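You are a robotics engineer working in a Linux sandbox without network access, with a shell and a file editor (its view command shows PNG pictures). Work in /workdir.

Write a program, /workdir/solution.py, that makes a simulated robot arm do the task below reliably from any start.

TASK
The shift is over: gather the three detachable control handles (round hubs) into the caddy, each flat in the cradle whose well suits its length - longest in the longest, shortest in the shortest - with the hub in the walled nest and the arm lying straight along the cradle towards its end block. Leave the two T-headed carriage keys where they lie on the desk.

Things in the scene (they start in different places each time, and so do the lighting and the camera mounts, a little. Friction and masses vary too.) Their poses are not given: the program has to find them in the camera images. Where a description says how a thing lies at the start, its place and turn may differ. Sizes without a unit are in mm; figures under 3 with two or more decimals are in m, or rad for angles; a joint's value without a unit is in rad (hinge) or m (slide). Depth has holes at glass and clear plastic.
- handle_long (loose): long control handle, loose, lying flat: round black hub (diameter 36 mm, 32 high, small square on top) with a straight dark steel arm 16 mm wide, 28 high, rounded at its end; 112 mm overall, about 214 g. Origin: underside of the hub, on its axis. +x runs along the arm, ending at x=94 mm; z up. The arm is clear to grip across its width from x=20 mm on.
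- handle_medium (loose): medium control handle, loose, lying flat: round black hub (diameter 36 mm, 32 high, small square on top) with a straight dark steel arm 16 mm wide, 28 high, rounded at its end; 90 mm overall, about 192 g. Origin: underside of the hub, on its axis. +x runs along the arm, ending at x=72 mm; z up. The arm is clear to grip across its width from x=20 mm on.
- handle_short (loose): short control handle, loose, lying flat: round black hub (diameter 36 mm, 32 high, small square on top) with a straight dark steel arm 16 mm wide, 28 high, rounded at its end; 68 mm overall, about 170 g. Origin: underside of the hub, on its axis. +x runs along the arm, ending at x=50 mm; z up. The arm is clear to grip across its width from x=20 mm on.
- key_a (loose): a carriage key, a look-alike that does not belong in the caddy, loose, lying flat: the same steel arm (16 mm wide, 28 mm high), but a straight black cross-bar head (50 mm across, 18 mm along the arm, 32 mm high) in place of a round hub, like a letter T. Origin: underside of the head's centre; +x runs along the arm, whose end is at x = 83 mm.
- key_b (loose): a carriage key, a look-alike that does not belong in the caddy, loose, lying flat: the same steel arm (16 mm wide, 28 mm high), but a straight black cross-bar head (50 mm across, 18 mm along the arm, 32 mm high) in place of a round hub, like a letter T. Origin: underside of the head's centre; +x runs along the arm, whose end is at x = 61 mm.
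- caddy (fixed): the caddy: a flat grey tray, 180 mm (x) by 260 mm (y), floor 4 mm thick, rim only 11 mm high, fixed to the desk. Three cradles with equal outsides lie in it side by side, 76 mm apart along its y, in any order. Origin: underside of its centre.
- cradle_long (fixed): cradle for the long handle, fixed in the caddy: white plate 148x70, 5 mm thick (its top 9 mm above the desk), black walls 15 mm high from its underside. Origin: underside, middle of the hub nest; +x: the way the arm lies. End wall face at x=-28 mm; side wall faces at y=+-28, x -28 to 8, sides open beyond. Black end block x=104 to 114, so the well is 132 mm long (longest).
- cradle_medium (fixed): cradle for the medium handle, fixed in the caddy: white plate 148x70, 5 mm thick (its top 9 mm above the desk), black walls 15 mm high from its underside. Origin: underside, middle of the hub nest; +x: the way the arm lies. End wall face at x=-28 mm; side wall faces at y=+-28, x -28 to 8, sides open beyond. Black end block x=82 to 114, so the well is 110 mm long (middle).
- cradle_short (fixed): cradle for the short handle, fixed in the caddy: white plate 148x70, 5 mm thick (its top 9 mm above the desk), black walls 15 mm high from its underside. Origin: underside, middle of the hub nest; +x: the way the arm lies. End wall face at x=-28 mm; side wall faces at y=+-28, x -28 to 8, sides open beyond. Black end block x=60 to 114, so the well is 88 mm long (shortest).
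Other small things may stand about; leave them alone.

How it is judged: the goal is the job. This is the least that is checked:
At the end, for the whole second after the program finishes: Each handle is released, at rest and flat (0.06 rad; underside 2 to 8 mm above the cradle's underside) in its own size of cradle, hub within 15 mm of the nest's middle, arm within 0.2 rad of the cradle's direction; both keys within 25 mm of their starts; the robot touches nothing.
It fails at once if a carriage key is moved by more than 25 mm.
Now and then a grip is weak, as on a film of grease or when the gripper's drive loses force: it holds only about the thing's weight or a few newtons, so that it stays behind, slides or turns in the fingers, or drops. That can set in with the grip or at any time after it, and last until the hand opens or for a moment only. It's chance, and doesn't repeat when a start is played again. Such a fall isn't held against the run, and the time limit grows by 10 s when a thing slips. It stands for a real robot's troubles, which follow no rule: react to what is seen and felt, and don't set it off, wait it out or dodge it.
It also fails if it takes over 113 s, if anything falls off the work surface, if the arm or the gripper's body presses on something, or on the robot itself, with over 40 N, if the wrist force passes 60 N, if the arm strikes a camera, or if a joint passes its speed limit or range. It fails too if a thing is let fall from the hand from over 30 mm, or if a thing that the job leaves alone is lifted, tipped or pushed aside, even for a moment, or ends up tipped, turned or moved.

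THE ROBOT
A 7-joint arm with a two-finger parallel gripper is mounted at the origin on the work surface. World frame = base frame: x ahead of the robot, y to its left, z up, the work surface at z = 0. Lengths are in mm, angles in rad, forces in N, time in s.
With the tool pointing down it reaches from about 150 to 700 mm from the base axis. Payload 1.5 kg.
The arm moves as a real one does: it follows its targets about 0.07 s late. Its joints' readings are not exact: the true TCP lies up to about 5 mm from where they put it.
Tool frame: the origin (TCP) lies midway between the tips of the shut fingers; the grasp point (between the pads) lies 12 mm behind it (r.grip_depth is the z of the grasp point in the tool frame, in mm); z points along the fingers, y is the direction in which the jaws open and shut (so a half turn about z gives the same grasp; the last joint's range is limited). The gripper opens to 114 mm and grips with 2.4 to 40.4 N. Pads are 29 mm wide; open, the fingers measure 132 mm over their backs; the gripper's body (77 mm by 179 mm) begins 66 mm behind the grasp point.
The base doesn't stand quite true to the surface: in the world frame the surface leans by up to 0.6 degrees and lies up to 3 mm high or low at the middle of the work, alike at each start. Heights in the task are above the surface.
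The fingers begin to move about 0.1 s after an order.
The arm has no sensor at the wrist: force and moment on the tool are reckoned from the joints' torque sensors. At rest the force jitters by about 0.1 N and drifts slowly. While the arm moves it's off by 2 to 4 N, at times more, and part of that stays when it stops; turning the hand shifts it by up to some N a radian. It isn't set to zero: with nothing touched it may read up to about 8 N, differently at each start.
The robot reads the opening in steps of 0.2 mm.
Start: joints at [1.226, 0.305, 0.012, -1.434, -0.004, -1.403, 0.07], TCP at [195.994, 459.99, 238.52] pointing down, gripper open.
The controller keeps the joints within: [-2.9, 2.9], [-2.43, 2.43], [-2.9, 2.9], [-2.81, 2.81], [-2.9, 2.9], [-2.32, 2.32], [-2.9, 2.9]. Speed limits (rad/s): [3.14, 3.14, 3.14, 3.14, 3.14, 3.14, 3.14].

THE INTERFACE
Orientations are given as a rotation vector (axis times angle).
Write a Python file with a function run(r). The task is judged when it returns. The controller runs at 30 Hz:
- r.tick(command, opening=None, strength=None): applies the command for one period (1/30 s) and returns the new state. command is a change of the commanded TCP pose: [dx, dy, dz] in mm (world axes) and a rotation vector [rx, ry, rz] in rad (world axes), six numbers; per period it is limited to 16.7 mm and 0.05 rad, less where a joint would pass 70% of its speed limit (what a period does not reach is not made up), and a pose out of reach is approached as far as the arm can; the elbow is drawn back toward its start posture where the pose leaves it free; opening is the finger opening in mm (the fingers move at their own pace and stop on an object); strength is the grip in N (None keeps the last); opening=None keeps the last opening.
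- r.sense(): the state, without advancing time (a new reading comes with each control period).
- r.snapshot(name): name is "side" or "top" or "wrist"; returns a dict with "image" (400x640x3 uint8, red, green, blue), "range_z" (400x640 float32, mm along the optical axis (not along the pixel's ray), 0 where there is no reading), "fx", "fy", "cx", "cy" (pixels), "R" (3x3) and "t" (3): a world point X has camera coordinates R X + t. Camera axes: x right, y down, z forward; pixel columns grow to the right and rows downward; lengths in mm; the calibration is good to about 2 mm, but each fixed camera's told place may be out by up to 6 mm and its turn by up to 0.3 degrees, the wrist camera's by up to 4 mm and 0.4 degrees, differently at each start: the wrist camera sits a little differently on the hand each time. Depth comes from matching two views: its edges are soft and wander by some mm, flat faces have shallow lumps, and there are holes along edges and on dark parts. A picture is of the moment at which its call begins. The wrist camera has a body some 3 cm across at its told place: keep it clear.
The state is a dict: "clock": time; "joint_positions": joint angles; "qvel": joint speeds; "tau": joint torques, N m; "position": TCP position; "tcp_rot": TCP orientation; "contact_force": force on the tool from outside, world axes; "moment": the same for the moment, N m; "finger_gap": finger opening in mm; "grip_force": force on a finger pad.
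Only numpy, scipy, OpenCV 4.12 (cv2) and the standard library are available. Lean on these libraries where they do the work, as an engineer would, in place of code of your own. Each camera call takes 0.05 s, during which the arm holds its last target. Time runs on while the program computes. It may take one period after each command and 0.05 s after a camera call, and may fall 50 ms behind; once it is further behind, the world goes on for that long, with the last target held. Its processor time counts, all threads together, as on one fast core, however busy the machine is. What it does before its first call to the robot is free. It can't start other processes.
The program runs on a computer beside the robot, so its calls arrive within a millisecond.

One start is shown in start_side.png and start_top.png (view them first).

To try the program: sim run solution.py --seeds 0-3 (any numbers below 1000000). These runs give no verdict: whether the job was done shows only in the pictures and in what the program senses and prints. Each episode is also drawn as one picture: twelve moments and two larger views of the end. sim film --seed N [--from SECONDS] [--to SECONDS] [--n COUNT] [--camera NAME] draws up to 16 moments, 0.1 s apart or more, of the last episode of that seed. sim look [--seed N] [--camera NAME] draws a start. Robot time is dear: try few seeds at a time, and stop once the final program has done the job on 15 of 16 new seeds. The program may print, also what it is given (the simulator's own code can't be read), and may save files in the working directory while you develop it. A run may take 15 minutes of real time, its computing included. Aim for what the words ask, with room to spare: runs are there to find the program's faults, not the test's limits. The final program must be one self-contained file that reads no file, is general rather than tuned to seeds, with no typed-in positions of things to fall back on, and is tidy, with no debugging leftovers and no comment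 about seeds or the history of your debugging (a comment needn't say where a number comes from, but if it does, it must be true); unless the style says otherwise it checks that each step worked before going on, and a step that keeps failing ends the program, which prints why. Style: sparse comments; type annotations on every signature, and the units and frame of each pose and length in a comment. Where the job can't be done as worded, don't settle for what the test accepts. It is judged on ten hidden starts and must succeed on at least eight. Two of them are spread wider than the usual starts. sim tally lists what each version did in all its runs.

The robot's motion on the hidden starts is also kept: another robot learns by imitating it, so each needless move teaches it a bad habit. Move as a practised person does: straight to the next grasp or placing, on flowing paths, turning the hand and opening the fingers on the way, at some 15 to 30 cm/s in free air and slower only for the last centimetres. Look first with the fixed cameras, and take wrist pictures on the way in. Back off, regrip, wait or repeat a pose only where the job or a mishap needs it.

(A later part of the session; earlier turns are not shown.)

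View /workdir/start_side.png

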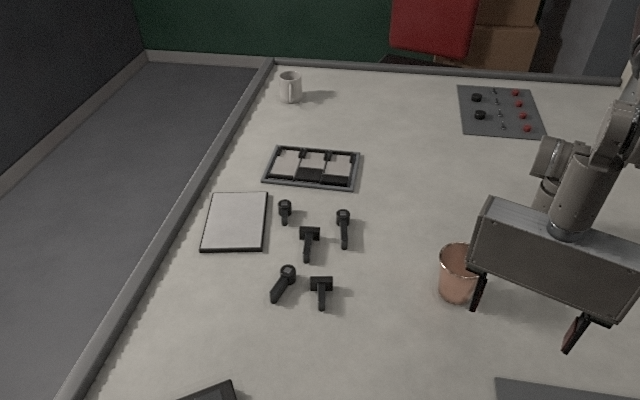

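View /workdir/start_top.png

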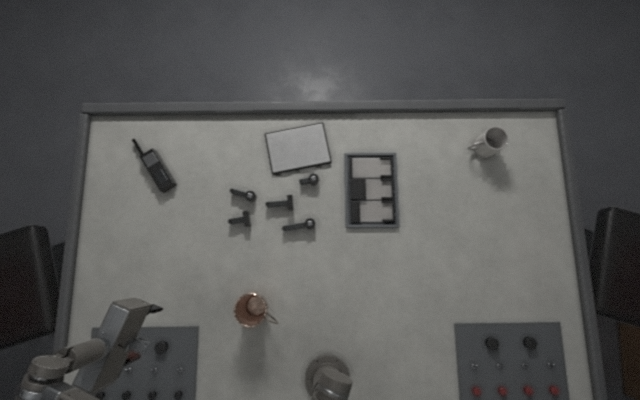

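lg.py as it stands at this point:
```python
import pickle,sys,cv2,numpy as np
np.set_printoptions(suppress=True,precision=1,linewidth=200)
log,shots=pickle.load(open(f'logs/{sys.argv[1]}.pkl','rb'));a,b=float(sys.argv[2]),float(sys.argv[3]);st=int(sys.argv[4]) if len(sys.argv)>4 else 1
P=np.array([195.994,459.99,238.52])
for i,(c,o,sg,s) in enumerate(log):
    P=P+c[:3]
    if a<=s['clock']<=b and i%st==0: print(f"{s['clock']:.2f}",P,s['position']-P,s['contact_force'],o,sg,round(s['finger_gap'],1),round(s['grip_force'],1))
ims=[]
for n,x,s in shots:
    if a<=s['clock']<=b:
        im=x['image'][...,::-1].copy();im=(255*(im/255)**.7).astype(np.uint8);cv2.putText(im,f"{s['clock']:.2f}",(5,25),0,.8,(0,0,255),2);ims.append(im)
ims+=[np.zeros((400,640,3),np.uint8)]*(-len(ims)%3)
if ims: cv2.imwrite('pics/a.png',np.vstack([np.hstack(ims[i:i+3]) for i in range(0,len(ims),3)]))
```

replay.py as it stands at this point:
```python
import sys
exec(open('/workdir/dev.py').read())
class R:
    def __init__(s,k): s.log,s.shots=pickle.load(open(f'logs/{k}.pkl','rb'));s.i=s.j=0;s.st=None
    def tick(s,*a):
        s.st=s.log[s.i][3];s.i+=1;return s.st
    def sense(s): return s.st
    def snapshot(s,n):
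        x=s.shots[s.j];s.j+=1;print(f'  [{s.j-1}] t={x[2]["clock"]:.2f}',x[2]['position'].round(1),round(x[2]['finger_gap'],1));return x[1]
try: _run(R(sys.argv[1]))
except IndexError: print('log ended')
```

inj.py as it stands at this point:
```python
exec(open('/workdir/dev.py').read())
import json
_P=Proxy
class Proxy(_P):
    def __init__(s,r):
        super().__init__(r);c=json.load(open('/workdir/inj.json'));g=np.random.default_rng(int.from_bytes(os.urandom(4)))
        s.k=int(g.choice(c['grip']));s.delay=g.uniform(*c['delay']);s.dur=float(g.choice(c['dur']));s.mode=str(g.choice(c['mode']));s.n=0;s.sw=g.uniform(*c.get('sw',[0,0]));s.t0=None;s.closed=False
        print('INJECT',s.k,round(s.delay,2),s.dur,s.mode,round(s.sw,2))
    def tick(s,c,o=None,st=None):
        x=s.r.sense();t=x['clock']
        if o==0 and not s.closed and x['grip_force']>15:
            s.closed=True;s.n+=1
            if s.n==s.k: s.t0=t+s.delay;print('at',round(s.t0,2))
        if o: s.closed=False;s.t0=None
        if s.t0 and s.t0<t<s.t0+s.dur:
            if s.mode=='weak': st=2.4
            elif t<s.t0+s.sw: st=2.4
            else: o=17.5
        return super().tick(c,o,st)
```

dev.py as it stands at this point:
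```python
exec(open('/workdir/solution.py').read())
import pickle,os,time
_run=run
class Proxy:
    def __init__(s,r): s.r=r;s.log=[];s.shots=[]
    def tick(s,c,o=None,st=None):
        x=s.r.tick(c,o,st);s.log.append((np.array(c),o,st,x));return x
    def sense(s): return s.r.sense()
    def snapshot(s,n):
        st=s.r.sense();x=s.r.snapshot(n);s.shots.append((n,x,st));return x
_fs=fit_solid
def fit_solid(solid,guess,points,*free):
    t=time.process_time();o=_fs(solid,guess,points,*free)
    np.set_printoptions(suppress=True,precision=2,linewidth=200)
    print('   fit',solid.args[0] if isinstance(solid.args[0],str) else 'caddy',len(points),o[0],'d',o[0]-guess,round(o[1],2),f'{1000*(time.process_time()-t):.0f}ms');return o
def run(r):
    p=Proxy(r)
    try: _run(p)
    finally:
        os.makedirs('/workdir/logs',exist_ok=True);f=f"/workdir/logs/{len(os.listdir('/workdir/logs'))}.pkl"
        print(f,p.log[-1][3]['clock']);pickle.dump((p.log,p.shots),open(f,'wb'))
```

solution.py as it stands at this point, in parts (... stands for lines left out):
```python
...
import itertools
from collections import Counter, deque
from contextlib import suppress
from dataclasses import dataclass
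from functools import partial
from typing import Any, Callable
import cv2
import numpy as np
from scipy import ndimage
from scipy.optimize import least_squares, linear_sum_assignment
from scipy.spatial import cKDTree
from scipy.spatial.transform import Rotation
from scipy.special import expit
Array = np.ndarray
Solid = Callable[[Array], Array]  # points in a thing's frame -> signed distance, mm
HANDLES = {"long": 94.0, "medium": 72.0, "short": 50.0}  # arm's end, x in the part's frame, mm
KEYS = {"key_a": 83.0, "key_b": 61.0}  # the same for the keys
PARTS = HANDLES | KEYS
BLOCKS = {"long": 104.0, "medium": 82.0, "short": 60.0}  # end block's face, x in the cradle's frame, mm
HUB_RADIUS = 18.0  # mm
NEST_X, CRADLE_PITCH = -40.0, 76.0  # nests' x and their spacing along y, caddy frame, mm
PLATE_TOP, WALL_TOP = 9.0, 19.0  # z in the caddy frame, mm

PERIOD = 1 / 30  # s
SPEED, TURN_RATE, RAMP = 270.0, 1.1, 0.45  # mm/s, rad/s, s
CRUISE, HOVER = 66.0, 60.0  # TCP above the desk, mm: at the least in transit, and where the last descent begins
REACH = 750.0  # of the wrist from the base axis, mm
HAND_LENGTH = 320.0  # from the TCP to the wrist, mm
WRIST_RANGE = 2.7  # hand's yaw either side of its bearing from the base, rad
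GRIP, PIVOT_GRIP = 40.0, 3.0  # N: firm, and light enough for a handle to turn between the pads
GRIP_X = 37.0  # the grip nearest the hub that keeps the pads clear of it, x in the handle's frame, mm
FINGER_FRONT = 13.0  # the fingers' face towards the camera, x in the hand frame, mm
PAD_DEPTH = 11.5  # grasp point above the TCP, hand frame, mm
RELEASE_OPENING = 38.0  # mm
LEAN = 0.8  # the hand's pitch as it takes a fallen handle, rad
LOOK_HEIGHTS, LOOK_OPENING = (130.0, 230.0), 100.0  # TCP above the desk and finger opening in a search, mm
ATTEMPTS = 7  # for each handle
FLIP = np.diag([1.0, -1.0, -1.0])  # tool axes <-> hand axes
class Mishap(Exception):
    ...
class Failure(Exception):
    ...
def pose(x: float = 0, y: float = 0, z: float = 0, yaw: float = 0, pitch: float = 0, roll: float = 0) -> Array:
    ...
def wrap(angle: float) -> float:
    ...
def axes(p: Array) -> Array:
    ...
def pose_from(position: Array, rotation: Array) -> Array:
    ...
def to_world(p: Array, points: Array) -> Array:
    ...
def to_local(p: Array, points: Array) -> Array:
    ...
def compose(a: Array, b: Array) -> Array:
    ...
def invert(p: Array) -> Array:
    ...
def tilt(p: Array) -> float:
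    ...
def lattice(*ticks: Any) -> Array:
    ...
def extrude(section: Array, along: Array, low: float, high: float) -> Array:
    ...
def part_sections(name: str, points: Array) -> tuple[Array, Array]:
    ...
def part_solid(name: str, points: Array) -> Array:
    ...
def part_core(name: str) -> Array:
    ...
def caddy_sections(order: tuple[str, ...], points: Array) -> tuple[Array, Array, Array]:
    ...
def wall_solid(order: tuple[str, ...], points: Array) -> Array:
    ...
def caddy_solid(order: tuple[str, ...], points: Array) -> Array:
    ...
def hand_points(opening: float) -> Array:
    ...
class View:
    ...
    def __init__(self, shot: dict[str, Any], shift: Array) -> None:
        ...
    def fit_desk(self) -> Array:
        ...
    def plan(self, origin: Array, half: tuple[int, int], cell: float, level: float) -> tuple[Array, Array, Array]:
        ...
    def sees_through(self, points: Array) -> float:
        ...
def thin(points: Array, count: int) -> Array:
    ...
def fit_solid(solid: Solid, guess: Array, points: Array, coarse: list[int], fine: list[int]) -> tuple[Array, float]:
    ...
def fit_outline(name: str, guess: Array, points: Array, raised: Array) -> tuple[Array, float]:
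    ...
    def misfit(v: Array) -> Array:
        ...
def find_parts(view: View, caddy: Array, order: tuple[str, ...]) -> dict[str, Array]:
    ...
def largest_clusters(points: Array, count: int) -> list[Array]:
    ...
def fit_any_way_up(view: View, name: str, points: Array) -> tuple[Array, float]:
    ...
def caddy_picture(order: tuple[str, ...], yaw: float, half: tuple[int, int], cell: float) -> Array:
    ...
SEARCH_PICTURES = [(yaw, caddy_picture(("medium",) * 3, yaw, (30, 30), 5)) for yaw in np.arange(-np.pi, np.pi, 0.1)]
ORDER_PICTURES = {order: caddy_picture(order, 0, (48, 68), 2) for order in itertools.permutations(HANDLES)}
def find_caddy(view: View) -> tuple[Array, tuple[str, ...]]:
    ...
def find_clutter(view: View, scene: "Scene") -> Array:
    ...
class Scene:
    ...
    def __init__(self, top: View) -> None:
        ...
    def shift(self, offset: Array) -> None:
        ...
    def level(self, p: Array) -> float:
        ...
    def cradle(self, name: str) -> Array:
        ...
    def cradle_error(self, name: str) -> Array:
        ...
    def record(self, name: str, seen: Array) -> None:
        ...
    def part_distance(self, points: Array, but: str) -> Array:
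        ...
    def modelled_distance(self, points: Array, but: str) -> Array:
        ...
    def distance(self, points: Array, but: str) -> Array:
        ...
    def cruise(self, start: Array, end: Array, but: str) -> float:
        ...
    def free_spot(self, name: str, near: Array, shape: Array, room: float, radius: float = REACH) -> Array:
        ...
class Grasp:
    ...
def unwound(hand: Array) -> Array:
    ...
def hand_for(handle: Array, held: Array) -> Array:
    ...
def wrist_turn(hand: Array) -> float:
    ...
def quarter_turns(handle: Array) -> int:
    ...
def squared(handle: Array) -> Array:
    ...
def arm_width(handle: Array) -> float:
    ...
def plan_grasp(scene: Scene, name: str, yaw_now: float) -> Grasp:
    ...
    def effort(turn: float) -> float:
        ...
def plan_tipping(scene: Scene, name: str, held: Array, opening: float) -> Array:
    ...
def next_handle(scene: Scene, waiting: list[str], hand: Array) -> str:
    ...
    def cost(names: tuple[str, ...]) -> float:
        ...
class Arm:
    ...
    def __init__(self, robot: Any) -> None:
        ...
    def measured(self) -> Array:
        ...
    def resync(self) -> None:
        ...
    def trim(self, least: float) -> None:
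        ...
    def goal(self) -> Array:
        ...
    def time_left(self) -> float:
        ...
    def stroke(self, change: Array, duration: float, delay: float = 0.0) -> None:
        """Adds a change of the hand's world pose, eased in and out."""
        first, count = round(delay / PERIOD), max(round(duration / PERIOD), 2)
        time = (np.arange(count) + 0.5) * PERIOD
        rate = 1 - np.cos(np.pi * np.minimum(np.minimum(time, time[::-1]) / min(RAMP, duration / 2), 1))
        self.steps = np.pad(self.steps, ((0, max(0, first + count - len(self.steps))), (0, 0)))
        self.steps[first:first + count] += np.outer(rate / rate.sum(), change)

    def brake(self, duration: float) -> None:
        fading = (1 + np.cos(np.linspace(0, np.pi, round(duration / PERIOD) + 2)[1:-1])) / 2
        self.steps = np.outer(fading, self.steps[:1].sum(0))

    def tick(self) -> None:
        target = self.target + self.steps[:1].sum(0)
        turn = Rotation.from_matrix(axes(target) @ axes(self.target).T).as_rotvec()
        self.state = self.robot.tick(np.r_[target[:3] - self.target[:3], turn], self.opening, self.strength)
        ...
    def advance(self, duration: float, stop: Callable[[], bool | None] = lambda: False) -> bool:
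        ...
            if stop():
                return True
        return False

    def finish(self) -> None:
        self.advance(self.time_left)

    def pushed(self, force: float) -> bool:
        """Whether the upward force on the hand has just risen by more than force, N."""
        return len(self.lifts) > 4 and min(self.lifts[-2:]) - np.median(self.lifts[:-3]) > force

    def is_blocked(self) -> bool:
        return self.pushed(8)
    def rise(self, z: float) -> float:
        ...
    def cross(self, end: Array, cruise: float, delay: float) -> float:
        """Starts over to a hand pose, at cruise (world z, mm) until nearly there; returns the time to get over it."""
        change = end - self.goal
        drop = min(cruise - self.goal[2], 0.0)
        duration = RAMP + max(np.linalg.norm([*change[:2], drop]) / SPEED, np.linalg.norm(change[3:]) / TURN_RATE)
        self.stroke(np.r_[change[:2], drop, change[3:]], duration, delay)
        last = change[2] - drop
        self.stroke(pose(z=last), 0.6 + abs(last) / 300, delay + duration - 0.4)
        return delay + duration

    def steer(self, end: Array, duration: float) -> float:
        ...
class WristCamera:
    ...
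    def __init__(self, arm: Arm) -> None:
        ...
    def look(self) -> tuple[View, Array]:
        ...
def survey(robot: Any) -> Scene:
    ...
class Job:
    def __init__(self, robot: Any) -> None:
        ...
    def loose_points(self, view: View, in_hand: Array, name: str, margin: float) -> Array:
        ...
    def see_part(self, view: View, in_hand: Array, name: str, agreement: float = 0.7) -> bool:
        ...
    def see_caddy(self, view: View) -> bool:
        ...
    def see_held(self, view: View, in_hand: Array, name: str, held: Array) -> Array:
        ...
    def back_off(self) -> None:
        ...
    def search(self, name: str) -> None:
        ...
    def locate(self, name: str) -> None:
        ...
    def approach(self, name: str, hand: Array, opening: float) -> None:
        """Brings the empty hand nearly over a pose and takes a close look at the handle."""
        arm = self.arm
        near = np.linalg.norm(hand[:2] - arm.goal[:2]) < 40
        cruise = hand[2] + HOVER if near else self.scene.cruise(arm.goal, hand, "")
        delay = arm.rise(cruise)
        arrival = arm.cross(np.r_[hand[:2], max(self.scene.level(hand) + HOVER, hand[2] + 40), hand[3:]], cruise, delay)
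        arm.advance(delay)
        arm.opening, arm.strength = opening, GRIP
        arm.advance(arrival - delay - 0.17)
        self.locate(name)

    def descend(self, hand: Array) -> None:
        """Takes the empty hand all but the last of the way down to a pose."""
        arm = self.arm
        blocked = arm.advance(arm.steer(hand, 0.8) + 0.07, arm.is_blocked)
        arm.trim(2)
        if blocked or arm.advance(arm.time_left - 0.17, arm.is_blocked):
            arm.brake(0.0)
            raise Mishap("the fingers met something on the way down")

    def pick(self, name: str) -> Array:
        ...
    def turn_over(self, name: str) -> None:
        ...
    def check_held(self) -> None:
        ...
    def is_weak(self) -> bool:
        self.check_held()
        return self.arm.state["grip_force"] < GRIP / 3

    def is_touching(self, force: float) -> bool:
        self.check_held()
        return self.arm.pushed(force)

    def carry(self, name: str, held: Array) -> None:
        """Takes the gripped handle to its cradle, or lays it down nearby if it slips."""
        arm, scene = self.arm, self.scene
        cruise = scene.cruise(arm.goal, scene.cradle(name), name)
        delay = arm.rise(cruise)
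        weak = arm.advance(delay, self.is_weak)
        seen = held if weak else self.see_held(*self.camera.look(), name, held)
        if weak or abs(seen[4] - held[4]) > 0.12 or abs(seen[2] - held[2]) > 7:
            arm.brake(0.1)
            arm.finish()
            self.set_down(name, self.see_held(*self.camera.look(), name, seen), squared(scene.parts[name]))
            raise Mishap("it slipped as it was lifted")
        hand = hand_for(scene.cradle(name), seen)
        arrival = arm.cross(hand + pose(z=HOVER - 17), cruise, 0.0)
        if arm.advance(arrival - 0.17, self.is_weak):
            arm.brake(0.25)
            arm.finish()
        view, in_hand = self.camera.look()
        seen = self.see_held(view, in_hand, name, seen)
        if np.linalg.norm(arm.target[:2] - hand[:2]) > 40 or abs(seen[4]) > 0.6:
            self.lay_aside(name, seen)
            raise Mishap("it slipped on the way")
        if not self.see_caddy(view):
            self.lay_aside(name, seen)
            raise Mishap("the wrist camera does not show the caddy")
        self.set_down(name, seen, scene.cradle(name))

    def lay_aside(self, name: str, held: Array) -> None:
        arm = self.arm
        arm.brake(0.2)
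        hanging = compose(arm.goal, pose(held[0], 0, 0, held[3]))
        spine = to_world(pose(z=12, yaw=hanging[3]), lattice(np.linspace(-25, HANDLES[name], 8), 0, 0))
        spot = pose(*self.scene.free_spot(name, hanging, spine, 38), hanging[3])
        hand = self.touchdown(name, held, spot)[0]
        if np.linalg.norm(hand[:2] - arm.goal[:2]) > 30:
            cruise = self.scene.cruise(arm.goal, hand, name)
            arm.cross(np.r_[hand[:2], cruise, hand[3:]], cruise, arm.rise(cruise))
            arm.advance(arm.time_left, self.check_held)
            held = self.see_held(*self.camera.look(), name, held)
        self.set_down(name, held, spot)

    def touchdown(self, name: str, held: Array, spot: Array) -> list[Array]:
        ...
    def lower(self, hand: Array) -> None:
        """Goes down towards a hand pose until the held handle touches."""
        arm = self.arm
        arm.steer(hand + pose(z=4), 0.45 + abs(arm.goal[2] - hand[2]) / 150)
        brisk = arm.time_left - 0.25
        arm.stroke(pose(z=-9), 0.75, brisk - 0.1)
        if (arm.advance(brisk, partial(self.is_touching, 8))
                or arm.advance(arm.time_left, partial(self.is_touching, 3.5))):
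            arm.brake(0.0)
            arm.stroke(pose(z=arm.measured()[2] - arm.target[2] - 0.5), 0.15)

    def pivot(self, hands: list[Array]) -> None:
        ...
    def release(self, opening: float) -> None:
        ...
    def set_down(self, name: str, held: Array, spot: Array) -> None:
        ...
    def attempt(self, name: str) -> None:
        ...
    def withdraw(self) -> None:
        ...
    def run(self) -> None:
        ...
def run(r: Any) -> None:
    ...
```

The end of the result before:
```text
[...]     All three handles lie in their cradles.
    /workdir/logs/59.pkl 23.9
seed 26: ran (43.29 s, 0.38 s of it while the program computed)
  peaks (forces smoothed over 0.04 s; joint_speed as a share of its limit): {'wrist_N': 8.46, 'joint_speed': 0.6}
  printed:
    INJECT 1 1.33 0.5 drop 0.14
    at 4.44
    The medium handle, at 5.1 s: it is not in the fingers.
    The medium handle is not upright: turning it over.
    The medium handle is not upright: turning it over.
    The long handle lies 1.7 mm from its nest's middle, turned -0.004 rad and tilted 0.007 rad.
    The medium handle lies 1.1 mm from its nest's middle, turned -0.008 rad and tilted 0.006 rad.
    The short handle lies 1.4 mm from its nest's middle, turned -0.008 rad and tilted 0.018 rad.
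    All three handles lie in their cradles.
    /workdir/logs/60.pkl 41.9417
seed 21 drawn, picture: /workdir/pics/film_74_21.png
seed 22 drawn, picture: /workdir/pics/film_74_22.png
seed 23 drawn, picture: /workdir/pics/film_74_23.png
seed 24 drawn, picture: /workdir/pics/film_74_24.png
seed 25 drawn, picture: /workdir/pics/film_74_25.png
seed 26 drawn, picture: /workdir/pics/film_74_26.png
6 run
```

```bash
cd /workdir; python3 lg.py 57 11.9 13.5 2 | cut -c1-100; python3 replay.py 57 | grep -B6 'as it was' | cut -c1-140;  python3 lg.py 58 2.7 4.3 2| cut -c1-100; python3 replay.py 58 | grep -B6 'as it was'| cut -c1-140
cat > prof.py <<'E'
import pickle,sys,numpy as np,cv2
log,shots=pickle.load(open(f'logs/{sys.argv[1]}.pkl','rb'))
t=np.array([l[3]['clock'] for l in log]);P=np.array([l[3]['position'] for l in log]);v=np.linalg.norm(np.diff(P,axis=0),axis=1)/np.diff(t)
im=np.full((800,1800,3),255,np.uint8);X=lambda t:(t*75).astype(np.int32)
for y in range(0,400,100): cv2.line(im,(0,390-y),(1800,390-y),(220,220,220))
cv2.polylines(im,[np.c_[X(t[1:]),390-v].astype(np.int32)],False,(200,0,0),1)
cv2.polylines(im,[np.c_[X(t),390-P[:,2]].astype(np.int32)],False,(0,0,200),1)
cv2.polylines(im,[np.c_[X(t),390-np.array([l[3]['finger_gap'] for l in log])].astype(np.int32)],False,(0,150,0),1)
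cv2.polylines(im,[np.c_[900-P[:,1]*1.7,790-P[:,2]*1.7].astype(np.int32)],False,(0,0,0),1)
cv2.imwrite('pics/b.png',im)
E
python3 prof.py 55
```

View /workdir/pics/b.png

```text
11.93 [495.9  92.7  15.5] [ 0.1 -0.5  0. ] [-6.5  6.7  0.8] 0.0 40.0 20.5 0.0
11.99 [495.9  92.7  15.5] [ 0.1 -0.3  0. ] [-6.   6.2  0.4] 0.0 40.0 15.8 40.0
12.06 [495.9  92.7  16. ] [ 0.  -0.2 -0.5] [-5.8  6.2  0.7] 0.0 40.0 15.8 40.0
12.12 [495.9  92.7  19.2] [ 0.  -0.2 -3.7] [-6.1  6.6  0.3] 0.0 40.0 15.8 40.0
12.19 [495.9  92.7  26.8] [ -2.5  -0.3 -10.6] [-7.7  6.3 -3.3] 0.0 40.0 16.0 13.9
12.26 [495.9  92.7  37.5] [ -5.6  -0.9 -15.1] [-8.6  6.4 -3.7] 0.0 40.0 15.8 40.0
12.32 [495.9  92.7  41.5] [-4.7 -1.  -9.4] [-6.4  6.7 -0.9] 0.0 40.0 15.8 40.0
12.44 [495.9  92.6  41.5] [ 0.1  0.2 -2.3] [-4.4  5.9 -1.5] 0.0 40.0 15.8 40.0
12.51 [496.   92.5  40.9] [-1.5  0.  -1.4] [-6.8  7.8 -2.4] 0.0 40.0 15.8 40.0
12.57 [496.2  92.2  39. ] [-2.  -0.6  0.9] [-6.3  6.4 -3. ] 0.0 40.0 15.8 40.0
12.64 [496.3  92.   35.6] [1.8 0.7 4.6] [-7.2  5.1 -1.2] 0.0 40.0 15.8 40.0
12.71 [496.3  92.   31. ] [3.5 2.6 7.6] [-6.2  7.  -1.7] 0.0 40.0 15.8 40.0
12.78 [496.3  92.   26.2] [1.4 4.9 7.8] [-7.9  9.1 -3.2] 0.0 40.0 15.8 40.0
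12.84 [496.3  92.   22.1] [0.4 2.9 6.6] [-7.8  6.  -2.3] 0.0 40.0 15.8 40.0
12.91 [496.3  92.   19. ] [-0.5  1.   4.9] [-8.7  7.4 -2.6] 0.0 40.0 15.8 40.0
12.97 [496.3  92.   17. ] [-0.1 -0.5  3.3] [-6.   6.3 -3.2] 0.0 40.0 15.8 40.0
13.04 [496.3  92.   15.3] [ 0.1 -1.8  2.5] [-6.3  6.  -2. ] 0.0 40.0 15.8 40.0
13.11 [496.3  92.   13.8] [ 0.5 -1.5  3. ] [-7.7  7.6  4.1] 0.0 40.0 15.8 40.0
13.18 [496.3  92.   15. ] [ 0.7 -1.3  1.5] [-9.   7.5  8.4] 38.0 40.0 15.8 40.0
13.24 [496.3  92.   16.3] [ 1.  -0.4 -0.3] [-6.2  7.6 -0.1] 38.0 40.0 17.1 0.0
13.31 [496.3  92.   16.3] [ 2.1 -0.4  0. ] [-6.5  5.7  0.7] 38.0 40.0 22.8 0.0
13.38 [496.3  92.   16.3] [ 0.6 -0.7 -0.4] [-8.7  5.3 -0.3] 38.0 40.0 29.8 0.0
13.44 [496.3  92.   16.4] [-1.1 -1.4 -0.6] [-8.7  4.3 -2.6] 38.0 40.0 35.7 0.0
  [9] t=9.49 [ 440.5 -105.8   23.4] 33.6
   fit medium 1068 [ 433.03 -141.68   17.3     1.33    0.01    0.  ] d [ 0.48 -0.66  0.34  0.    0.01  0.  ] 0.96 9ms
  [10] t=10.88 [492.4  85.1  81.5] 42.1
   fit short 1332 [509.45  58.22   7.76   1.94   0.    -0.01] d [ 1.99 -0.14  0.21  0.05  0.   -0.01] 0.94 9ms
  [11] t=12.32 [491.2  91.7  32. ] 15.8
   fit short 790 [-35.09   0.   -10.34   0.    -0.04   0.  ] d [ 1.91  0.   -2.34  0.   -0.04  0.  ] 0.97 8ms
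The short handle, at 13.4 s: it slipped as it was lifted.
2.71 [376.2 368.5  13.4] [ 0.6 -0.4 -0.5] [-0.4 -1.5  1.5] 0.0 40.0 15.8 40.0
2.77 [376.2 368.5  16.6] [ 0.4 -0.5 -3.8] [-0.4 -0.9  0.8] 0.0 40.0 15.8 40.0
2.84 [376.2 368.5  24.4] [ -1.7  -2.4 -10.9] [ 0.4 -1.2 -1.5] 0.0 40.0 16.0 13.5
2.91 [376.2 368.5  35.6] [ -3.5  -4.3 -15.9] [-0.8 -3.  -1.7] 0.0 40.0 15.8 40.0
2.98 [376.2 368.5  39.8] [ -2.9  -4.4 -10. ] [-0.2 -4.2 -0.8] 0.0 40.0 15.8 40.0
3.09 [376.2 368.5  39.8] [ 0.6 -0.4 -2.4] [ 2.1  0.3 -1.7] 0.0 40.0 15.8 40.0
3.16 [376.4 368.2  39.2] [-0.4 -1.7 -1.4] [-1.  -2.5 -1.4] 0.0 40.0 15.8 40.0
3.23 [376.7 367.8  37.5] [-0.5 -3.1  2.4] [-2.1 -4.2  0.6] 0.0 40.0 15.8 40.0
3.29 [376.9 367.5  34.3] [ 0.4 -0.6  4.8] [ 0.4 -2.5  0.4] 0.0 40.0 15.8 40.0
3.36 [377.  367.5  30.1] [-0.2  2.6  6.3] [ 0.2 -1.6  0.2] 0.0 40.0 15.8 40.0
3.42 [377.  367.5  25.6] [-2.9  4.   6.4] [-0.9 -3.5 -0.2] 0.0 40.0 15.8 40.0
3.49 [377.  367.5  21.5] [0.3 4.1 6.6] [ 0.6 -1.2 -1.2] 0.0 40.0 15.8 40.0
3.56 [377.  367.5  18.3] [1.2 2.5 5.5] [-2.2 -3.2 -0.9] 0.0 40.0 15.8 40.0
3.62 [377.  367.5  16.1] [1.7 0.6 3.7] [-0.5 -3.3 -0.9] 0.0 40.0 15.8 40.0
3.69 [377.  367.5  14.4] [ 1.8 -0.3  2.7] [-0.6 -1.7  0.4] 0.0 40.0 15.8 40.0
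3.76 [377.  367.5  12.8] [ 1.4 -0.1  2.3] [-1.4 -1.6  0. ] 0.0 40.0 15.8 40.0
3.83 [377.  367.5  11.3] [ 1.3 -0.2  2.7] [-0.9 -1.7  4.6] 0.0 40.0 15.8 40.0
3.89 [377.  367.5  10.8] [ 1.3 -0.2  3.1] [-0.1 -2.   9.8] 38.0 40.0 15.8 40.0
3.96 [377.  367.5  13.4] [ 1.3 -0.2  0.6] [ 0.  -2.1  9.6] 38.0 40.0 15.8 40.0
4.03 [377.  367.5  13.6] [ 1.1  0.8 -0.8] [ 0.8 -1.  -2. ] 38.0 40.0 19.6 0.0
4.09 [377.  367.5  13.6] [ 0.8 -0.  -0.5] [ 0.1 -3.1  0.8] 38.0 40.0 26.2 0.0
4.16 [377.  367.5  13.6] [ 0.5 -0.5 -0.2] [-1.1 -4.1  1.9] 38.0 40.0 33.4 0.0
4.22 [377.  367.5  14.1] [ 0.4 -0.4 -1. ] [-1.7 -4.4  1.1] 38.0 40.0 36.8 0.0
4.29 [377.  367.5  17.3] [ 0.1 -0.8 -4.3] [-1.  -2.7  2.2] 38.0 40.0 37.7 0.0
  [0] t=0.03 [192.  460.  236.5] 114.3
  [1] t=0.21 [192.  460.  236.5] 114.3
  [2] t=1.52 [369.6 377.3  77.9] 42.1
   fit short 1229 [390.46 331.89   3.1    1.94   0.01   0.  ] d [ 6.95 -8.71  0.13  0.03  0.01  0.  ] 0.96 10ms
  [3] t=2.98 [373.3 364.1  29.8] 15.8
   fit short 597 [-37.17   0.   -13.58   0.    -0.07   0.  ] d [-0.17  0.   -5.58  0.   -0.07  0.  ] 0.96 13ms
The short handle, at 4.2 s: it slipped as it was lifted.
```

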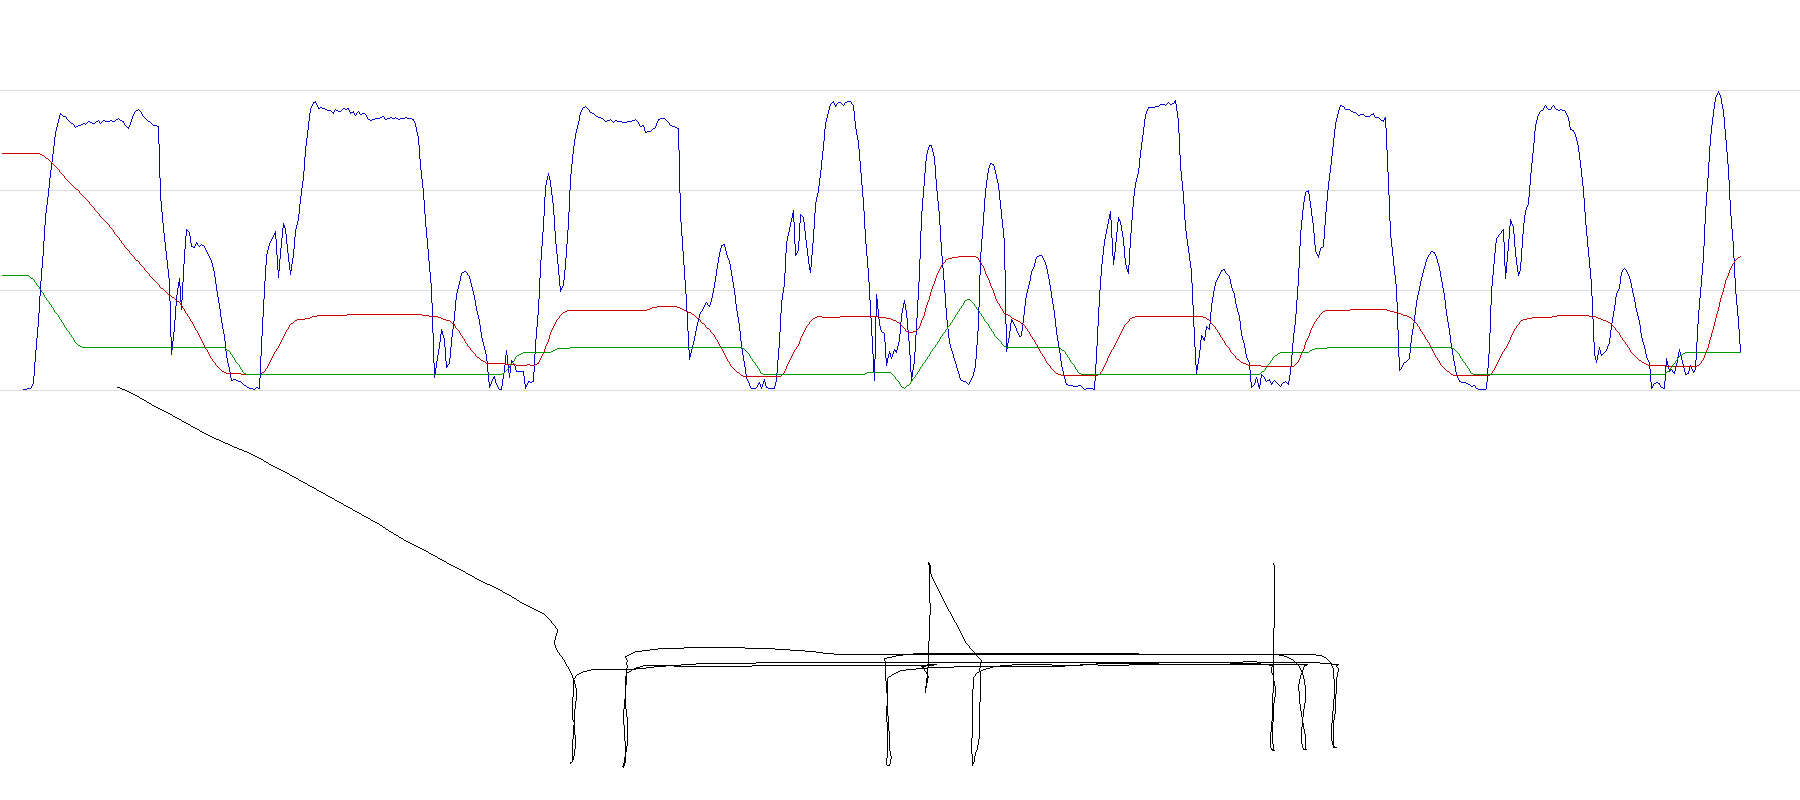

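```bash
cd /workdir; python3 - <<'E'
s=open('solution.py').read()
def rep(a,b):
    global s
    assert s.count(a)==1,(a,s.count(a));s=s.replace(a,b)
def sect(a,b,new):
    global s
    i=s.index(a);j=s.index(b,i);s=s[:i]+new+s[j:]
rep("REACH = 750.0","LOOK_AHEAD = 0.3  # the wrist picture is taken this long before the hand is over its goal, s\nREACH = 750.0")
rep("arrival - delay - 0.17","arrival - delay - LOOK_AHEAD")
rep("arm.steer(hand, 0.8) + 0.07","arm.steer(hand, 0.9) + 0.2")
rep("arm.trim(2)","arm.trim(2.5)")
rep("0.45 + abs(arm.goal[2] - hand[2]) / 150","0.55 + abs(arm.goal[2] - hand[2]) / 150")
rep("self.stroke(pose(z=last), 0.6 + abs(last) / 300, delay + duration - 0.4)","self.stroke(pose(z=last), 0.6 + abs(last) / 300, delay + duration - RAMP)")
sect("    def carry(self","    def lay_aside",'''    def is_secure(self, held: Array) -> bool:
        """Whether the grip is firm, with the handle about straight and well between the pads."""
        return not self.is_weak() and abs(held[4]) < 0.2 and to_local(held, np.zeros(3))[2] < 18

    def move_holding(self, duration: float) -> bool:
        """Runs for a time, but stops the arm if the grip weakens; true if it did not."""
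        if not self.arm.advance(duration, self.is_weak):
            return True
        self.arm.halt()
        return False

    def carry(self, name: str, held: Array) -> None:
        """Takes the gripped handle to its cradle, or lays it down nearby if it slips."""
        arm, scene = self.arm, self.scene
        cruise = scene.cruise(arm.goal, scene.cradle(name), name)
        self.move_holding(arm.rise(cruise))
        held = self.see_held(*self.camera.look(), name, held)
        if not self.is_secure(held):
            arm.halt()
            self.set_down(name, self.see_held(*self.camera.look(), name, held), squared(scene.parts[name]))
            raise Mishap("it slipped as it was lifted")
        for _ in range(ATTEMPTS):
            above = hand_for(scene.cradle(name), held)
            above[2] = scene.level(above) + HOVER
            arrived = self.move_holding(arm.cross(above, cruise, arm.rise(cruise)) - LOOK_AHEAD)
            view, in_hand = self.camera.look()
            held = self.see_held(view, in_hand, name, held)
            arrived |= np.linalg.norm(arm.goal[:2] - above[:2]) < 40
            if arrived and abs(held[4]) < 0.6 and self.see_caddy(view):
                self.set_down(name, held, scene.cradle(name))
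                return
            if arrived or not self.is_secure(held):
                break
        self.lay_aside(name, held)
        raise Mishap("it slipped on the way" if not self.is_secure(held) else "its cradle was not seen")

'''.replace('''        self.lay_aside(name, held)
        raise Mishap("it slipped on the way" if not self.is_secure(held) else "its cradle was not seen")
''','''        trouble = "its cradle was not seen" if self.is_secure(held) else "it slipped on the way"
        self.lay_aside(name, held)
        raise Mishap(trouble)
'''))
rep('''    def pushed(self''','''    def halt(self) -> None:
        """Gives up all strokes and comes to rest."""
        self.brake(0.08 + np.linalg.norm(self.steps[:1, :3]) / PERIOD / 1600)
        self.finish()

    def pushed(self''')
rep('''    def brake(self, duration: float) -> None:
''','''    def brake(self, duration: float) -> None:
        """Replaces all strokes by a run-out."""
''')
open('solution.py','w').write(s)
E
echo '{"grip":[1,2,3],"delay":[0.4,2.3],"dur":[0.07,0.3,99],"mode":["weak"]}' > inj.json;  sim run inj.py --seeds 27-31 | grep -v '   fit'; sim run dev.py --seeds 32-33 | cut -c1-130
```

```text
seed 27: ran (27.82 s, 0.18 s of it while the program computed)
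  peaks (forces smoothed over 0.04 s; joint_speed as a share of its limit): {'wrist_N': 10.18, 'joint_speed': 0.34}
  printed:
    INJECT 2 1.66 0.07 weak 0.0
    at 12.09
    The short handle, at 15.7 s: it slipped on the way.
    The long handle lies 0.7 mm from its nest's middle, turned -0.000 rad and tilted 0.003 rad.
    The medium handle lies 1.2 mm from its nest's middle, turned -0.001 rad and tilted 0.010 rad.
    The short handle lies 1.3 mm from its nest's middle, turned -0.018 rad and tilted 0.006 rad.
    All three handles lie in their cradles.
    /workdir/logs/64.pkl 26.4667
seed 28: ran (28.78 s, 0.15 s of it while the program computed)
  peaks (forces smoothed over 0.04 s; joint_speed as a share of its limit): {'wrist_N': 11.0, 'joint_speed': 0.4}
  printed:
    INJECT 1 2.18 0.3 weak 0.0
    at 5.22
    The short handle, at 8.8 s: it slipped on the way.
    The long handle lies 1.3 mm from its nest's middle, turned -0.002 rad and tilted 0.013 rad.
    The medium handle lies 2.4 mm from its nest's middle, turned -0.004 rad and tilted 0.017 rad.
    The short handle lies 0.6 mm from its nest's middle, turned -0.007 rad and tilted 0.012 rad.
    All three handles lie in their cradles.
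    /workdir/logs/62.pkl 27.4333
seed 29: ran (25.68 s, 0.15 s of it while the program computed)
  peaks (forces smoothed over 0.04 s; joint_speed as a share of its limit): {'wrist_N': 10.03, 'joint_speed': 0.35}
  printed:
    INJECT 1 0.74 0.3 weak 0.0
    at 4.01
    The medium handle, at 6.5 s: it slipped on the way.
    The long handle lies 0.8 mm from its nest's middle, turned 0.002 rad and tilted 0.005 rad.
    The medium handle lies 0.3 mm from its nest's middle, turned -0.003 rad and tilted 0.004 rad.
    The short handle lies 0.3 mm from its nest's middle, turned -0.004 rad and tilted 0.008 rad.
    All three handles lie in their cradles.
    /workdir/logs/63.pkl 24.3333
seed 30: ran (22.26 s, 0.23 s of it while the program computed)
  peaks (forces smoothed over 0.04 s; joint_speed as a share of its limit): {'wrist_N': 11.37, 'joint_speed': 0.27}
  printed:
    INJECT 1 0.73 0.07 weak 0.0
    at 4.49
    The long handle lies 1.6 mm from its nest's middle, turned 0.000 rad and tilted 0.008 rad.
    The medium handle lies 1.3 mm from its nest's middle, turned -0.003 rad and tilted 0.003 rad.
    The short handle lies 1.5 mm from its nest's middle, turned -0.005 rad and tilted 0.004 rad.
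    All three handles lie in their cradles.
    /workdir/logs/61.pkl 20.8583
seed 31: ran (22.49 s, 0.14 s of it while the program computed)
  peaks (forces smoothed over 0.04 s; joint_speed as a share of its limit): {'wrist_N': 7.86, 'joint_speed': 0.37}
  printed:
    INJECT 2 2.2 0.07 weak 0.0
    at 12.19
    The long handle lies 0.7 mm from its nest's middle, turned 0.000 rad and tilted 0.011 rad.
    The medium handle lies 2.1 mm from its nest's middle, turned -0.010 rad and tilted 0.004 rad.
    The short handle lies 0.9 mm from its nest's middle, turned -0.001 rad and tilted 0.005 rad.
    All three handles lie in their cradles.
    /workdir/logs/65.pkl 21.1417
seed 27 drawn, picture: /workdir/pics/film_79_27.png
seed 28 drawn, picture: /workdir/pics/film_79_28.png
seed 29 drawn, picture: /workdir/pics/film_79_29.png
seed 30 drawn, picture: /workdir/pics/film_79_30.png
seed 31 drawn, picture: /workdir/pics/film_79_31.png
5 run
seed 32: ran (20.85 s, 0.13 s of it while the program computed)
  peaks (forces smoothed over 0.04 s; joint_speed as a share of its limit): {'wrist_N': 7.37, 'joint_speed': 0.3}
  printed:
       fit long 818 [417.5  170.89   6.34   1.5    0.     0.01] d [  1.77 -15.45   0.1    0.03   0.     0.01] 0.93 8ms
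       fit long 1307 [-33.93   0.    -9.82   0.     0.     0.  ] d [ 3.07  0.   -1.82  0.    0.    0.  ] 0.98 4ms
       fit long 1307 [-33.86   0.    -9.85   0.     0.     0.  ] d [ 0.07  0.   -0.03  0.   -0.    0.  ] 0.98 4ms
       fit caddy 2474 [ 502.68 -242.13    7.67    1.45    0.      0.  ] d [-3.55  2.63  1.37 -0.01  0.    0.  ] 0.99 8ms
       fit long 1325 [ 498.   -282.54   16.89    1.45    0.      0.  ] d [ 0.03 -0.69  0.22 -0.    0.    0.  ] 0.97 4ms
       fit medium 1666 [661.43  90.91   6.57   1.56   0.    -0.  ] d [ 0.45  0.71 -0.02 -0.    0.   -0.  ] 0.97 4ms
       fit medium 982 [-36.69   0.    -7.97  -0.     0.01   0.  ] d [0.31 0.   0.03 0.   0.01 0.  ] 0.99 4ms
       fit medium 1022 [-36.45   0.    -7.97  -0.     0.01   0.  ] d [ 0.24  0.   -0.    0.   -0.    0.  ] 0.98 4ms
       fit caddy 2318 [ 502.96 -241.42    7.81    1.45    0.      0.  ] d [ 0.28  0.71 -0.91 -0.    0.    0.  ] 0.99 8ms
       fit medium 1206 [ 573.32 -291.15   16.85    1.45    0.      0.  ] d [-0.28 -0.87  0.03 -0.    0.    0.  ] 0.97 7ms
       fit short 1416 [497.04 -12.79   7.17   1.39   0.    -0.  ] d [-4.61  2.84  0.1  -0.09  0.   -0.  ] 0.97 7ms
       fit short 737 [-37.07   0.    -7.81   0.     0.01   0.  ] d [-0.07  0.    0.19  0.    0.01  0.  ] 0.98 8ms
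       fit short 752 [-37.21   0.    -7.84   0.     0.01   0.  ] d [-0.13  0.   -0.03  0.    0.    0.  ] 0.97 6ms
       fit caddy 2330 [ 502.58 -242.59    7.49    1.45    0.      0.  ] d [-0.39 -1.17 -0.21  0.    0.    0.  ] 0.99 8ms
       fit short 902 [ 422.53 -274.1    16.92    1.45    0.01    0.  ] d [ 0.08 -0.59  0.43 -0.    0.01  0.  ] 0.96 8ms
    The long handle lies 0.2 mm from its nest's middle, turned -0.006 rad and tilted 0.004 rad.
    The medium handle lies 0.1 mm from its nest's middle, turned -0.006 rad and tilted 0.005 rad.
    The short handle lies 0.6 mm from its nest's middle, turned -0.002 rad and tilted 0.007 rad.
    All three handles lie in their cradles.
    /workdir/logs/66.pkl 19.5
seed 33: ran (22.66 s, 0.14 s of it while the program computed)
  peaks (forces smoothed over 0.04 s; joint_speed as a share of its limit): {'wrist_N': 10.23, 'joint_speed': 0.33}
  printed:
       fit short 405 [544.71 267.54   4.19   1.57   0.     0.02] d [ 4.74 -4.06  0.17 -0.02  0.    0.02] 0.86 4ms
       fit short 731 [-33.83   0.   -10.29   0.     0.01   0.  ] d [ 3.17  0.   -2.29  0.    0.01  0.  ] 0.98 7ms
       fit short 697 [-33.75   0.   -10.15   0.     0.01   0.  ] d [0.07 0.   0.14 0.   0.   0.  ] 0.97 4ms
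       fit caddy 2486 [ 521.7  -269.16    5.73    1.41    0.      0.  ] d [-3.53 -0.82 -0.47 -0.01  0.    0.  ] 1.0 8ms
       fit short 1191 [ 438.97 -298.46   14.9     1.39    0.01   -0.01] d [-1.39 -1.73  0.16 -0.02  0.01 -0.01] 0.98 4ms
       fit long 2226 [439.67  28.96   5.1    0.94   0.    -0.  ] d [-3.51 -0.61  0.04  0.01  0.   -0.  ] 0.96 4ms
       fit long 1253 [-36.12   0.    -8.44   0.     0.     0.  ] d [ 0.88  0.   -0.44  0.    0.    0.  ] 0.99 8ms
       fit long 1206 [-36.53   0.    -8.59   0.    -0.     0.  ] d [-0.4   0.   -0.15  0.   -0.    0.  ] 0.98 4ms
       fit caddy 2416 [ 522.3  -268.58    5.99    1.41    0.      0.  ] d [ 0.6   0.58  0.49 -0.    0.    0.  ] 0.99 8ms
       fit long 2022 [ 590.27 -320.69   14.91    1.41    0.     -0.  ] d [-0.71 -0.55 -0.07 -0.01  0.   -0.  ] 0.98 4ms
       fit medium 1654 [617.88 155.13   4.5    1.76  -0.    -0.  ] d [-0.65 -2.58 -0.08  0.02 -0.   -0.  ] 0.97 8ms
       fit medium 876 [-36.33  -0.    -8.53   0.    -0.     0.  ] d [ 0.67  0.   -0.53  0.   -0.    0.  ] 0.99 8ms
       fit medium 959 [-36.51  -0.    -8.42   0.     0.     0.  ] d [-0.18  0.    0.11  0.    0.    0.  ] 0.98 3ms
       fit caddy 2354 [ 522.14 -268.76    5.84    1.41    0.      0.  ] d [-0.16 -0.18 -0.77 -0.    0.    0.  ] 1.0 8ms
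       fit medium 873 [ 515.17 -309.93   14.57    1.4    -0.     -0.  ] d [-0.58 -1.68 -0.27 -0.01 -0.   -0.  ] 0.97 8ms
    The long handle lies 0.6 mm from its nest's middle, turned -0.004 rad and tilted 0.004 rad.
    The medium handle lies 1.8 mm from its nest's middle, turned -0.007 rad and tilted 0.002 rad.
    The short handle lies 2.9 mm from its nest's middle, turned -0.019 rad and tilted 0.010 rad.
    All three handles lie in their cradles.
    /workdir/logs/67.pkl 21.3083
seed 32 drawn, picture: /workdir/pics/film_81_32.png
seed 33 drawn, picture: /workdir/pics/film_81_33.png
2 run
```

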